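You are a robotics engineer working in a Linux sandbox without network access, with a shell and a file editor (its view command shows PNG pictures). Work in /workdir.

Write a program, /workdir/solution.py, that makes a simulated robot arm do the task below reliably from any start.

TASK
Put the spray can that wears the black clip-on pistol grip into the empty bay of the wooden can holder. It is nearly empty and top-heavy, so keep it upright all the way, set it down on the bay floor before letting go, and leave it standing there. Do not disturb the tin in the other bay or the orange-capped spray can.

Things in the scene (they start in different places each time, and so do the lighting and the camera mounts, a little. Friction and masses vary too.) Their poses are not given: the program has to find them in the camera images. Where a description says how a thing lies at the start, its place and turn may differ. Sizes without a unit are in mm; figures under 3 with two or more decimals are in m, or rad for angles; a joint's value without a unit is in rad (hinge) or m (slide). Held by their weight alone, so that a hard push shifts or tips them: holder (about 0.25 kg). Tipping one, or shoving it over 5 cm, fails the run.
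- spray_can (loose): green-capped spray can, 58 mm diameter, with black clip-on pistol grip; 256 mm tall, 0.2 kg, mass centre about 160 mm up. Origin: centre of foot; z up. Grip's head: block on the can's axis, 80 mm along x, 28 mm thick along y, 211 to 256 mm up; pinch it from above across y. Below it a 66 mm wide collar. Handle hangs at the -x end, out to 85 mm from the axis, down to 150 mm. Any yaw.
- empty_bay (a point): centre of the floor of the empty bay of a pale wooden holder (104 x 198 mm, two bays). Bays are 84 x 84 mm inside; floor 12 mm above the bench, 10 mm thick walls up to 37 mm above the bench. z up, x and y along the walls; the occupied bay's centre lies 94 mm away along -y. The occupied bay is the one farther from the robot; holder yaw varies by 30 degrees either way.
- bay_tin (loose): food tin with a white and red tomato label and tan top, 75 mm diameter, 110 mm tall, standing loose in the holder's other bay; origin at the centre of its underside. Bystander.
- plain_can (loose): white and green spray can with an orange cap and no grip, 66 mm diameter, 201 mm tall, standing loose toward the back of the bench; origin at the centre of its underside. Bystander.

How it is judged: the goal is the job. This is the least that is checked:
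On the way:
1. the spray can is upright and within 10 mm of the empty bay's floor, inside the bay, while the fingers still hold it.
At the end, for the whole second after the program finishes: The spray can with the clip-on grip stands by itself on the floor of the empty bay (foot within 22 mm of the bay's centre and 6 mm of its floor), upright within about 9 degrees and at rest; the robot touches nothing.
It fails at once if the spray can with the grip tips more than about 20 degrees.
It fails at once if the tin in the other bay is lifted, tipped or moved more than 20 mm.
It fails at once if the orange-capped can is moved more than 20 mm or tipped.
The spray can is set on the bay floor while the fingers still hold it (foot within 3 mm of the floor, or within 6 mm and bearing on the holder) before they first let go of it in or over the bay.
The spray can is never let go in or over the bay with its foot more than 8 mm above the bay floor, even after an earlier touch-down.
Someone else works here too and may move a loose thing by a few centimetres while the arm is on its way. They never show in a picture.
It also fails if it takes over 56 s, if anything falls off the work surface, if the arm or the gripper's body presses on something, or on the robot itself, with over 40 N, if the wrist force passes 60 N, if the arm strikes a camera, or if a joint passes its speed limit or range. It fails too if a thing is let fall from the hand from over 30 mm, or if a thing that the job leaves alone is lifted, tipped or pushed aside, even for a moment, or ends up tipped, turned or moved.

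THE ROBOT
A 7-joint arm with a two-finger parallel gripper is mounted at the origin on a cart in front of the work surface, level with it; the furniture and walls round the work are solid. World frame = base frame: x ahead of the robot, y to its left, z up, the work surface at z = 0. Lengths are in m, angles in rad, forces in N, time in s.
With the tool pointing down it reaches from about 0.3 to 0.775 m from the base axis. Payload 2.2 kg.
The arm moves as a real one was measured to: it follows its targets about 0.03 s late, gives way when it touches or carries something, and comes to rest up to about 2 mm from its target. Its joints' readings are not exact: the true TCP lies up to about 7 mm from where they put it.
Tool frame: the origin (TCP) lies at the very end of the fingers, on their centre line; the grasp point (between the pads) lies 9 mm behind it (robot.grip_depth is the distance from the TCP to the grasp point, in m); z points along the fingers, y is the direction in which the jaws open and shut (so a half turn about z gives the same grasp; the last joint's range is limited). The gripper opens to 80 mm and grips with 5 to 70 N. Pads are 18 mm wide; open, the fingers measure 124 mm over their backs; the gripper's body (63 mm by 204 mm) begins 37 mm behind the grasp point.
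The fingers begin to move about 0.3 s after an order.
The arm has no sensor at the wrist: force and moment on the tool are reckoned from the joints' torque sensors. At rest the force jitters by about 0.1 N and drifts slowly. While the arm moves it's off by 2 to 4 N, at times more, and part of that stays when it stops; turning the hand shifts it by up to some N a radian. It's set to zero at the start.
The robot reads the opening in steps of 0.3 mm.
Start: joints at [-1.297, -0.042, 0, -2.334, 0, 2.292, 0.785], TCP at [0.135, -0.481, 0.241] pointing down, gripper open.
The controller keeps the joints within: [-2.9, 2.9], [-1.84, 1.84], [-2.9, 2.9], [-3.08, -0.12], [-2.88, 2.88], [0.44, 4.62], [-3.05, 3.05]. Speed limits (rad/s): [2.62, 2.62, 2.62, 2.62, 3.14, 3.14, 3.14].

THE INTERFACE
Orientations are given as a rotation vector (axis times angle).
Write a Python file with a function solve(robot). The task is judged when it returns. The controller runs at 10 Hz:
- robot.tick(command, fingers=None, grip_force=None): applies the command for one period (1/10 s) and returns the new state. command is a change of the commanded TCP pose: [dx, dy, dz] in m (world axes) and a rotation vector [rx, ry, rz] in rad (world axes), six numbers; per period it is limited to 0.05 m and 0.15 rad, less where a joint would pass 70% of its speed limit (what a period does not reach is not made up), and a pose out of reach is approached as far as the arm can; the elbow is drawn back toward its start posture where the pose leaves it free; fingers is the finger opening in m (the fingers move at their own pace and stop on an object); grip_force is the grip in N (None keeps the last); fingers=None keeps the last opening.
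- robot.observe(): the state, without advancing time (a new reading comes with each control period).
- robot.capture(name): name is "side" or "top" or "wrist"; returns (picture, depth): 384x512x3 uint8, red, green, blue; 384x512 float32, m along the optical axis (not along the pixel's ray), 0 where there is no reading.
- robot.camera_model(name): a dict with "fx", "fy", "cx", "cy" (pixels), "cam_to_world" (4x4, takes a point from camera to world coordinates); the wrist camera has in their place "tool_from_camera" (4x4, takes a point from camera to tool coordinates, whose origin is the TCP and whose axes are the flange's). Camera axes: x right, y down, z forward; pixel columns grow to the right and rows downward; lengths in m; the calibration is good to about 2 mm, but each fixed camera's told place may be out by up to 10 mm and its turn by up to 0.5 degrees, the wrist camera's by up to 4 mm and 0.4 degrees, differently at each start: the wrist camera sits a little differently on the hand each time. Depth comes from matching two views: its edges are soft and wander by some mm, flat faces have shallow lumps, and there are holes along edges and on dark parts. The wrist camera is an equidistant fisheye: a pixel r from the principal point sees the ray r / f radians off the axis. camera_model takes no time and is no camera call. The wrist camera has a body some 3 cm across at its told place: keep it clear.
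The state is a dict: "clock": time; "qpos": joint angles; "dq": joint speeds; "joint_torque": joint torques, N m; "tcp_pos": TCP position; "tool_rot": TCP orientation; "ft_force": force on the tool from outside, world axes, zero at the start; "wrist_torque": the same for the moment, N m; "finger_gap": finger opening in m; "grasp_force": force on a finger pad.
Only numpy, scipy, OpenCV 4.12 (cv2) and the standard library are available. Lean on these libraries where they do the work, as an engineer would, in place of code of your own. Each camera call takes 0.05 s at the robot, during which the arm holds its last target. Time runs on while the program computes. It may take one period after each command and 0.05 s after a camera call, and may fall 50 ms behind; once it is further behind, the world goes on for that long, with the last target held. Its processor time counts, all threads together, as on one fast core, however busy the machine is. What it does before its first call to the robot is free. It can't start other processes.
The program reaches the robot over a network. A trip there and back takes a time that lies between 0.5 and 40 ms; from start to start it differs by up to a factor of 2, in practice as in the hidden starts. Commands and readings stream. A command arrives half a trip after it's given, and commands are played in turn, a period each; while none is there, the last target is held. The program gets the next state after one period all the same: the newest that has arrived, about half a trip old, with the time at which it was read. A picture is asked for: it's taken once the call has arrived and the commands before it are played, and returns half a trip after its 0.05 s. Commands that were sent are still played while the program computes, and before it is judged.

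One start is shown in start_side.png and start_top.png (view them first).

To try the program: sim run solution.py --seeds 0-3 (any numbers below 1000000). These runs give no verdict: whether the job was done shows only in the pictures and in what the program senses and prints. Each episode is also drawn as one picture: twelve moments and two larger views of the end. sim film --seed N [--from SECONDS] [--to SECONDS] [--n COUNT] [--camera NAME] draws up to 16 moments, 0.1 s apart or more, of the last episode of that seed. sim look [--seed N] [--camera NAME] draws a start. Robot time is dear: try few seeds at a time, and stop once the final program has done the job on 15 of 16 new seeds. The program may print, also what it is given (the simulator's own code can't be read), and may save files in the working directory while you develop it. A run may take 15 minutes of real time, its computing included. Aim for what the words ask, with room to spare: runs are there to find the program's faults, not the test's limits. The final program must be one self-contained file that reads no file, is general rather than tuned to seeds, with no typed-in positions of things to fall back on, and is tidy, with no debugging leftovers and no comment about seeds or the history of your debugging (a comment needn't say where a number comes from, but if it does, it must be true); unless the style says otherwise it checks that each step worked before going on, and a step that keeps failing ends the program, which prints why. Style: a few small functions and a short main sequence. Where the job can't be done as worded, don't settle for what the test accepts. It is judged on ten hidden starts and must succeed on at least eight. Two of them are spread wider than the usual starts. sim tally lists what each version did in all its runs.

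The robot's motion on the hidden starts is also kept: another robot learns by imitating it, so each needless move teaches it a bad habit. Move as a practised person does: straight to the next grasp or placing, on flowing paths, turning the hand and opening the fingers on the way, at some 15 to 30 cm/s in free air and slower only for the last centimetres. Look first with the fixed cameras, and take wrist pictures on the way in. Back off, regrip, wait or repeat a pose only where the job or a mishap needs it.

View /workdir/start_side.png

View /workdir/start_top.png

```bash
cd /workdir; ls -la; sim --help; nproc; python -c "import numpy, scipy, cv2; print(numpy.__version__, scipy.__version__)"; python -c "import matplotlib"
```

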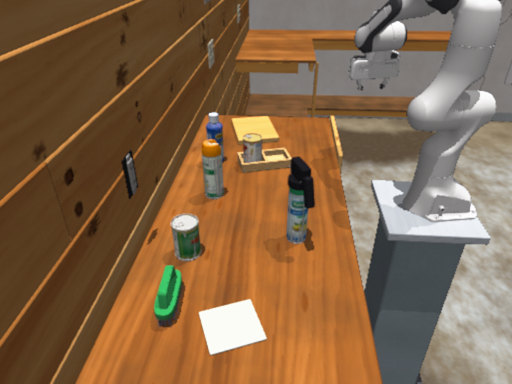

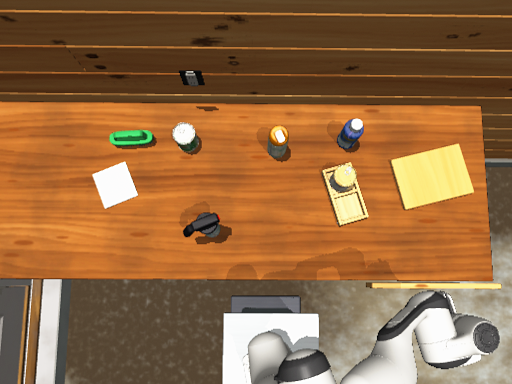

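```text
total 496
drwxr-xr-x  3 agent agent   4096 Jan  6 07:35 .
drwxr-xr-x 23 root  root    4096 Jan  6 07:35 ..
drwxr-xr-x  2 agent agent   4096 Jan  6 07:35 pics
-rw-r--r--  1 agent agent 254376 Jan  1  1970 start_side.png
-rw-r--r--  1 agent agent 235068 Jan  1  1970 start_top.png
usage: sim [-h] {run,look,film,tally} ...

positional arguments:
  {run,look,film,tally}

options:
  -h, --help            show this help message and exit
4
2.3.5 1.16.1
Traceback (most recent call last):
  File "<string>", line 1, in <module>
    import matplotlib
ModuleNotFoundError: No module named 'matplotlib'
```

```bash
cd /workdir; sim run --help; sim look --help; sim film --help; ls pics
cat > cap.py <<'E'
import numpy as np, pickle, time, os
def solve(robot):
    d={'s':robot.observe()}
    for n in ('top','side','wrist'):
        d[n]=robot.capture(n); d[n+'_m']=robot.camera_model(n)
    print(d['s'], robot.grip_depth,[ (n,d[n+'_m']) for n in ('top','side','wrist')])
    pickle.dump(d,open('data/c%d.pkl'%time.time_ns(),'wb'))
E
mkdir -p data; sim run cap.py --seeds 0-0; ls data pics
```

```text
usage: sim run [-h] [--seeds SEEDS] [--film] program

positional arguments:
  program

options:
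  -h, --help     show this help message and exit
  --seeds SEEDS
  --film
usage: sim look [-h] [--seed SEED] [--camera CAMERA]

options:
  -h, --help       show this help message and exit
  --seed SEED
  --camera CAMERA
usage: sim film [-h] [--seed SEED] [--from START] [--to STOP] [--n N]
                [--camera CAMERA]

options:
  -h, --help       show this help message and exit
  --seed SEED
  --from START
  --to STOP
  --n N
  --camera CAMERA
seed 0: ran (1.53 s)
  peaks (forces smoothed over 0.04 s; joint_speed as a share of its limit): {'wrist_N': 0.05, 'joint_speed': 0.0}
  printed:
    {'clock': 0.0, 'qpos': array([-1.29711373e+00, -4.24706133e-02,  1.37116471e-04, -2.33573492e+00,
           -7.01914201e-06,  2.29225618e+00,  7.85425443e-01]), 'dq': array([-0.00106804, -0.00096927, -0.00122244, -0.00087779,  0.00017663,
            0.00210321,  0.00027934]), 'joint_torque': array([ -0.02939474, -26.96184965,  -0.03148998,  21.25284279,
             0.47271748,   2.45240253,  -0.05233922]), 'tcp_pos': array([ 0.13504394, -0.48080261,  0.24090332]), 'tool_rot': array([-2.50334113e+00,  1.89713367e+00,  1.27238904e-03]), 'ft_force': array([0., 0., 0.]), 'wrist_torque': array([-0.00188733, -0.0012208 , -0.00283885]), 'grasp_force': 0.0, 'finger_gap': 0.0804} 0.0088 [('top', {'fx': 497.8404292171925, 'fy': 497.8404292171925, 'cx': 260.2802652765852, 'cy': 191.8753021160598, 'cam_to_world': array([[-2.31070728e-04, -9.87048581e-01,  1.60421462e-01,
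             3.16655864e-01],
           [-9.99998771e-01, -2.06334617e-05, -1.56735060e-03,
             6.79453097e-02],
           [ 1.55036123e-03, -1.60421627e-01, -9.87047364e-01,
             1.69156958e+00],
           [ 0.00000000e+00,  0.00000000e+00,  0.00000000e+00,
             1.00000000e+00]])}), ('side', {'fx': 401.0301311465438, 'fy': 401.0301311465438, 'cx': 250.878223316774, 'cy': 191.89166567466157, 'cam_to_world': array([[-0.99771382, -0.02935591,  0.06087163,  0.48202932],
           [-0.06703684,  0.54392684, -0.83645063,  1.15892902],
           [-0.00855495, -0.838619  , -0.54465125,  0.76819843],
           [ 0.        ,  0.        ,  0.        ,  1.        ]])}), ('wrist', {'fx': 297.3186396354542, 'fy': 297.3186396354542, 'cx': 258.5236316539526, 'cy': 198.36959890106908, 'tool_from_camera': array([[-5.35417850e-04, -9.49406843e-01, -3.14048338e-01,
             6.71090146e-02],
           [ 9.99999266e-01, -1.67098868e-04, -1.19972820e-03,
             6.42171746e-03],
           [ 1.08655304e-03, -3.14048750e-01,  9.49406236e-01,
            -9.17736785e-02],
           [ 0.00000000e+00,  0.00000000e+00,  0.00000000e+00,
             1.00000000e+00]])})]
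1 run
data:
c1799220959349189158.pkl

pics:
```

```bash
cd /workdir; sed -i '/print(/d' cap.py; sim run cap.py --seeds 1-11 | tail -4; ls data pics .
cat > v.py <<'E'
import pickle,glob,cv2,numpy as np
F=sorted(glob.glob('data/c*.pkl'))
D=[pickle.load(open(f,'rb')) for f in F]
for n in ('top','side'):
    im=[d[n][0][:,:,::-1] for d in D]
    cv2.imwrite(f'pics/all_{n}.png',np.vstack([np.hstack(im[i:i+4]) for i in (0,4,8)]))
E
python v.py
```

View /workdir/pics/all_top.png

View /workdir/pics/all_side.png

```text
  peaks (forces smoothed over 0.04 s; joint_speed as a share of its limit): {'wrist_N': 0.05, 'joint_speed': 0.0}
seed 11: ran (1.57 s)
  peaks (forces smoothed over 0.04 s; joint_speed as a share of its limit): {'wrist_N': 0.05, 'joint_speed': 0.0}
11 run
.:
cap.py
data
pics
start_side.png
start_top.png

data:
c1799220959349189158.pkl
c1799220976197656420.pkl
c1799220976288648370.pkl
c1799220976541123426.pkl
c1799220977443091075.pkl
c1799220983724633934.pkl
c1799220984306595948.pkl
c1799220986104242936.pkl
c1799220987219101465.pkl
c1799220989547103777.pkl
c1799220989702680840.pkl
c1799220991399941477.pkl

pics:
```

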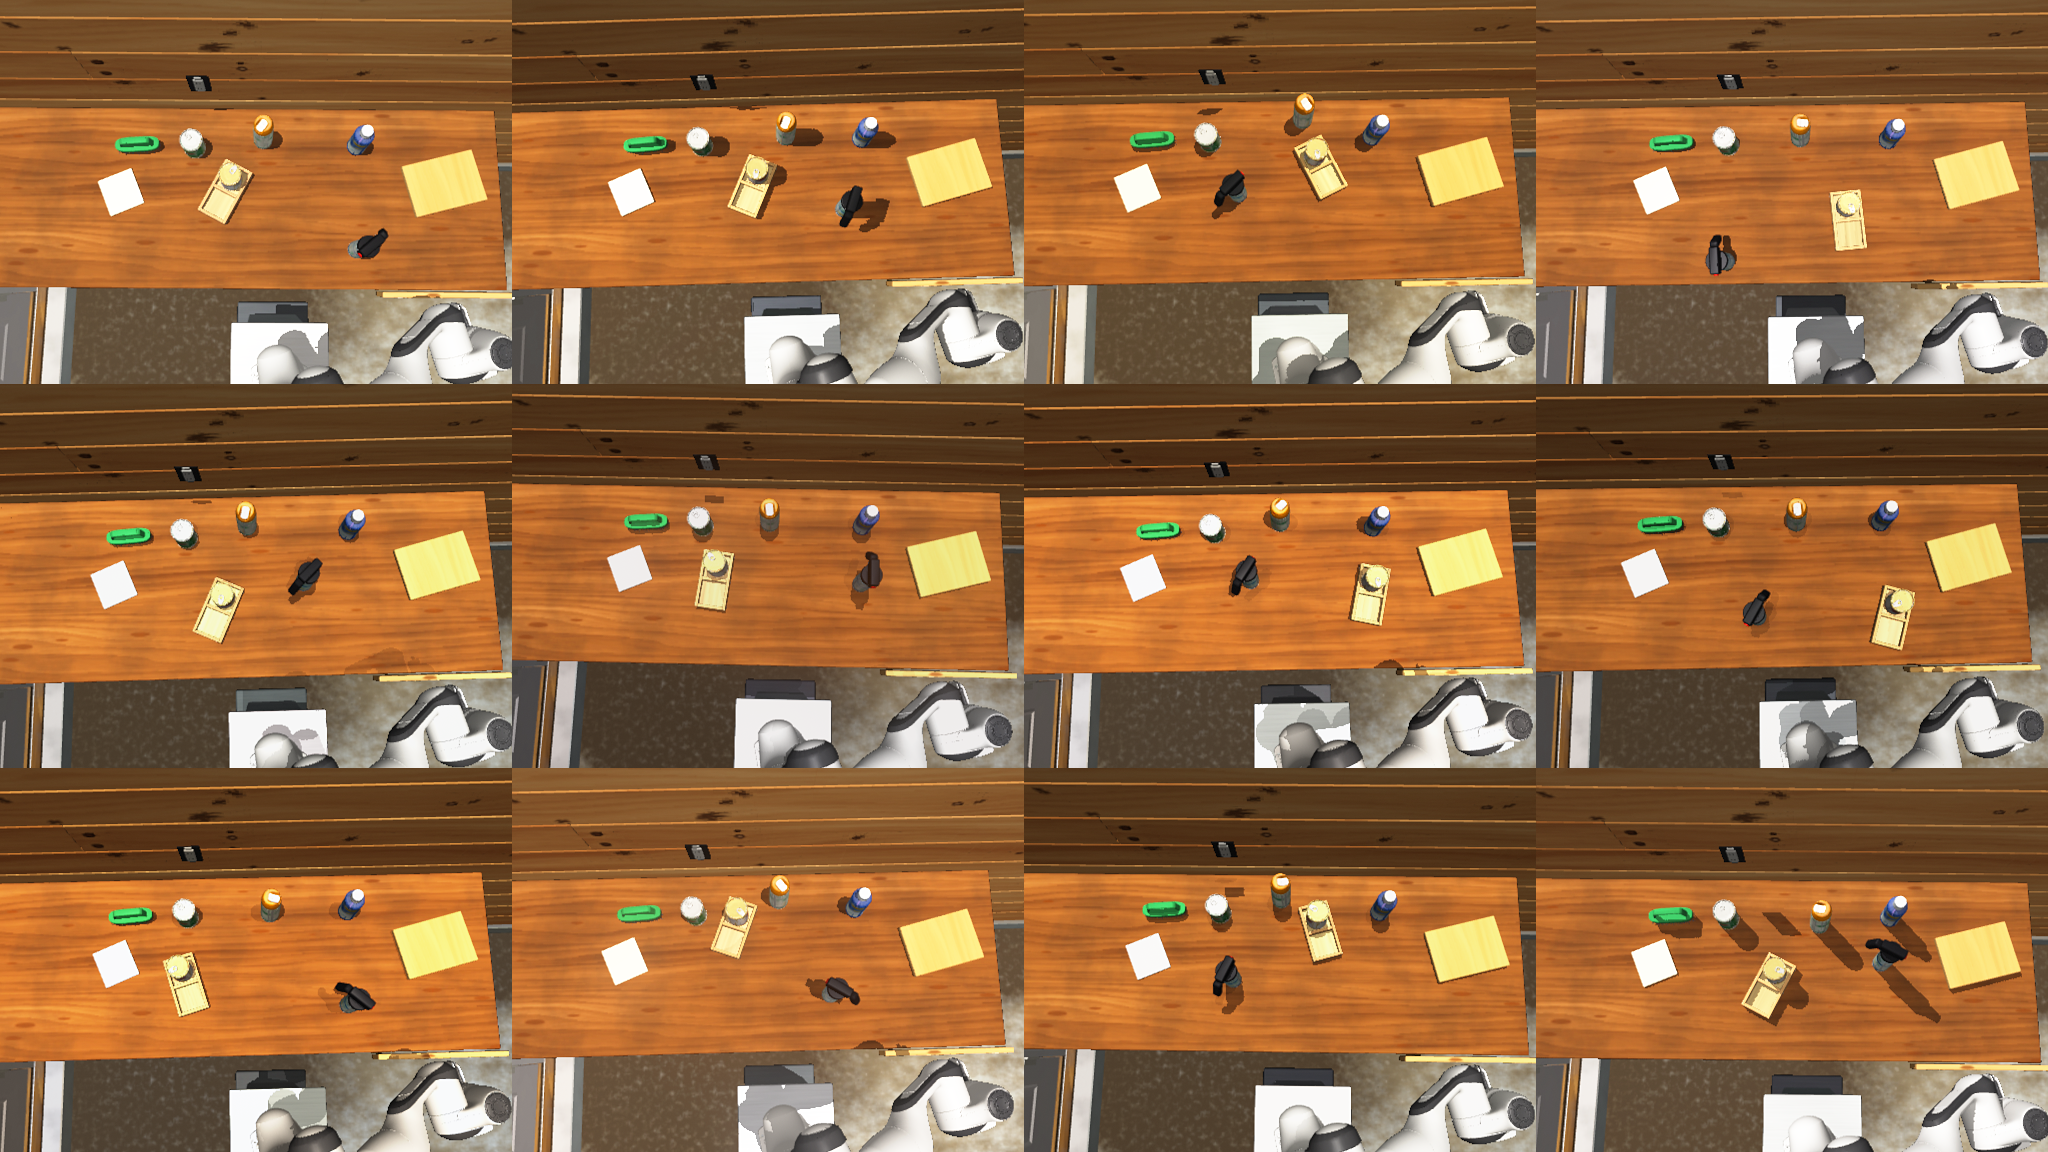

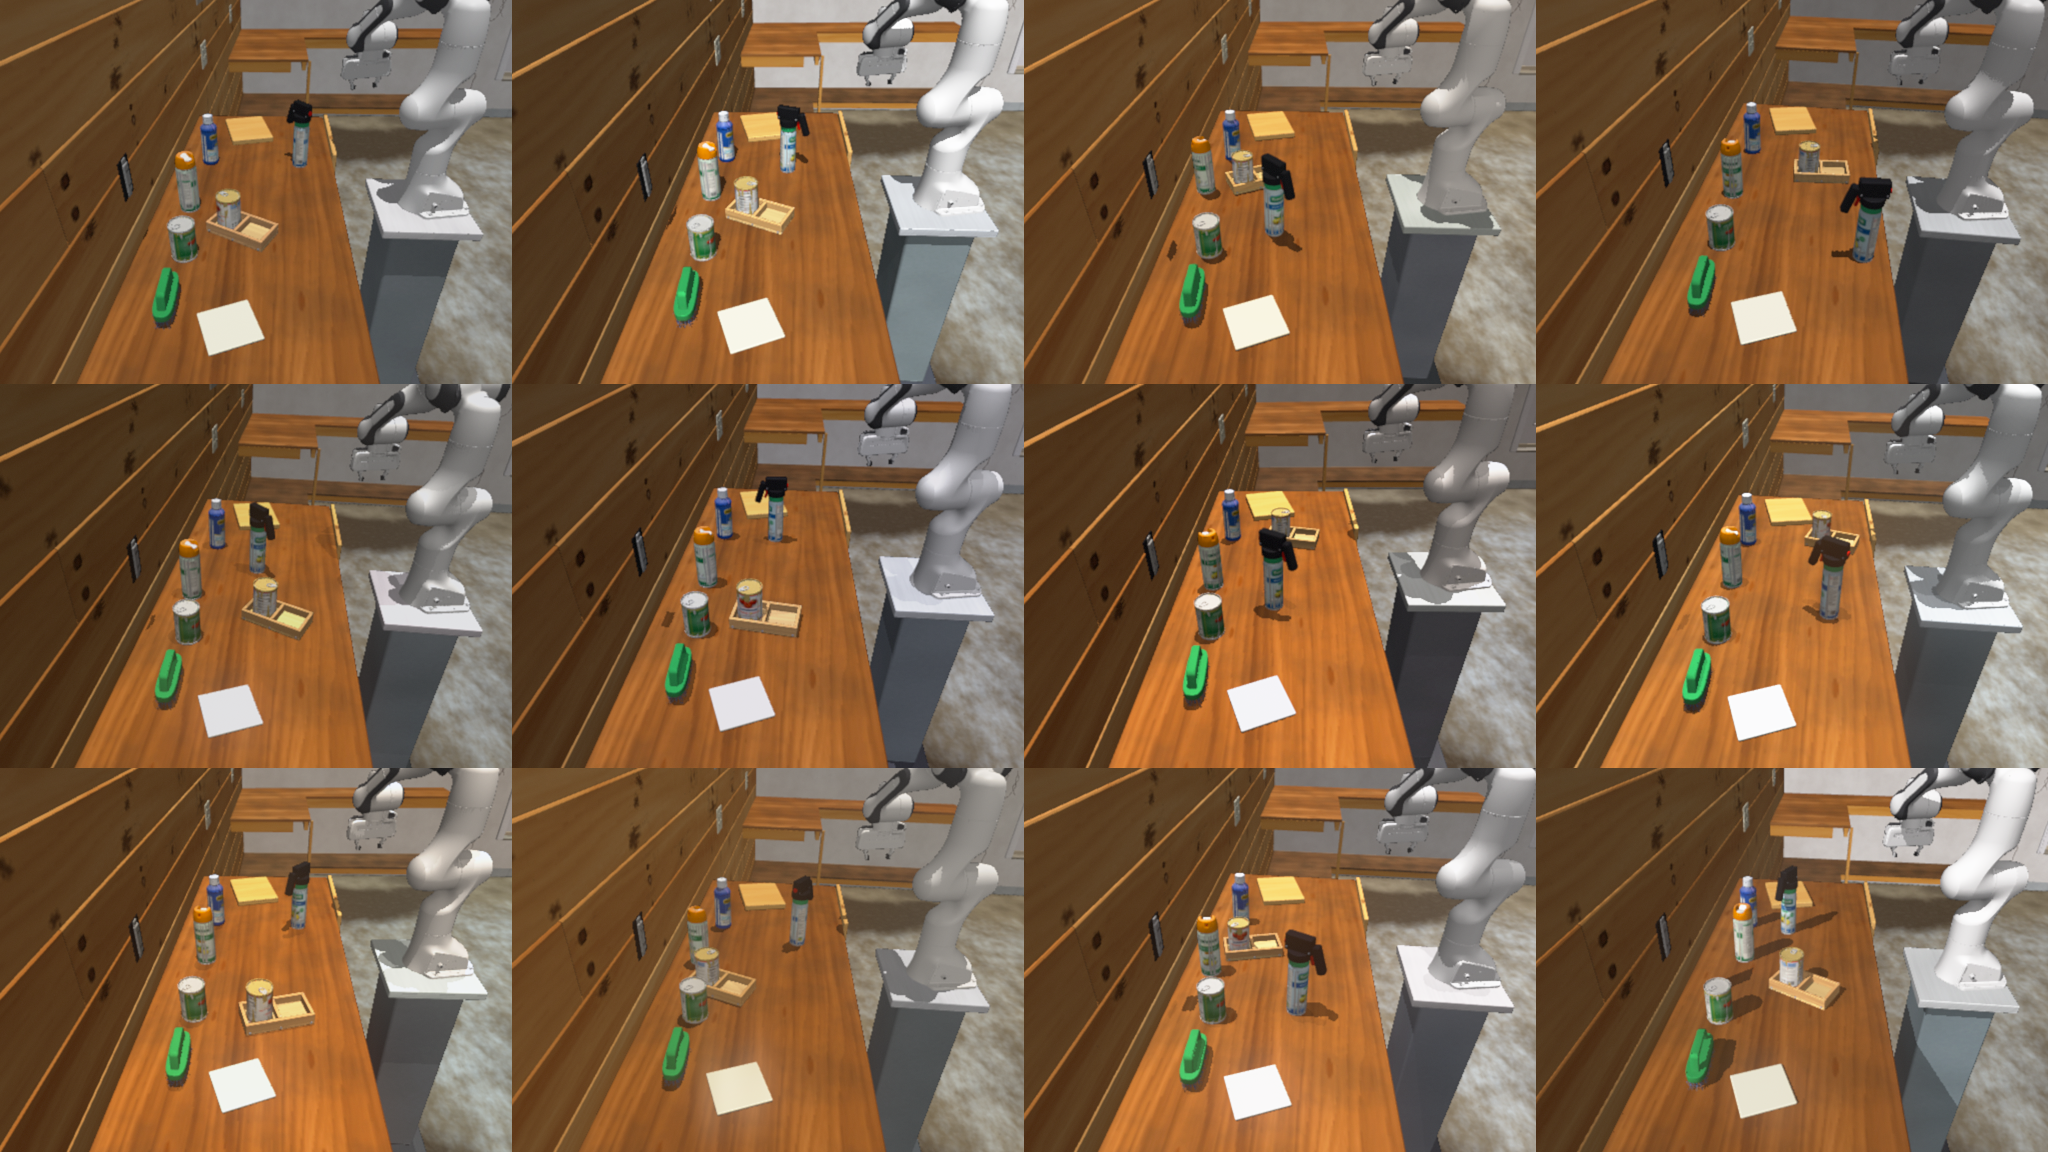

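```bash
cd /workdir; cat > u.py <<'E'
import pickle,glob,cv2,numpy as np
def cloud(dep,m):
    v,u=np.mgrid[:384,:512]
    P=np.stack([(u-m['cx'])/m['fx']*dep,(v-m['cy'])/m['fy']*dep,dep],-1)
    T=m['cam_to_world']; return P@T[:3,:3].T+T[:3,3]
def col(z,ok,lo,hi):
    c=cv2.applyColorMap(np.clip((z-lo)/(hi-lo)*255,0,255).astype('u1'),cv2.COLORMAP_TURBO); c[~ok]=0; return c
def load(): return [pickle.load(open(f,'rb')) for f in sorted(glob.glob('data/c*.pkl'))]
E
cat > v.py <<'E'
from u import *
D=load()
rows=[]
for i in (0,3,6):
    d=D[i]; P=cloud(d['top'][1],d['top_m']); ok=d['top'][1]>0
    s=np.s_[90:290,150:410]
    S=cloud(d['side'][1],d['side_m'])
    rows.append(np.hstack([d['top'][0][:,:,::-1][s],col(P[...,2],ok,-.02,.28)[s],col(P[...,2],ok,-.02,.05)[s],col(S[...,2],d['side'][1]>0,-.02,.28)[80:280,130:390]]))
cv2.imwrite('pics/a.png',cv2.resize(np.vstack(rows),None,fx=2,fy=2,interpolation=0))
E
python v.py
```

View /workdir/pics/a.png

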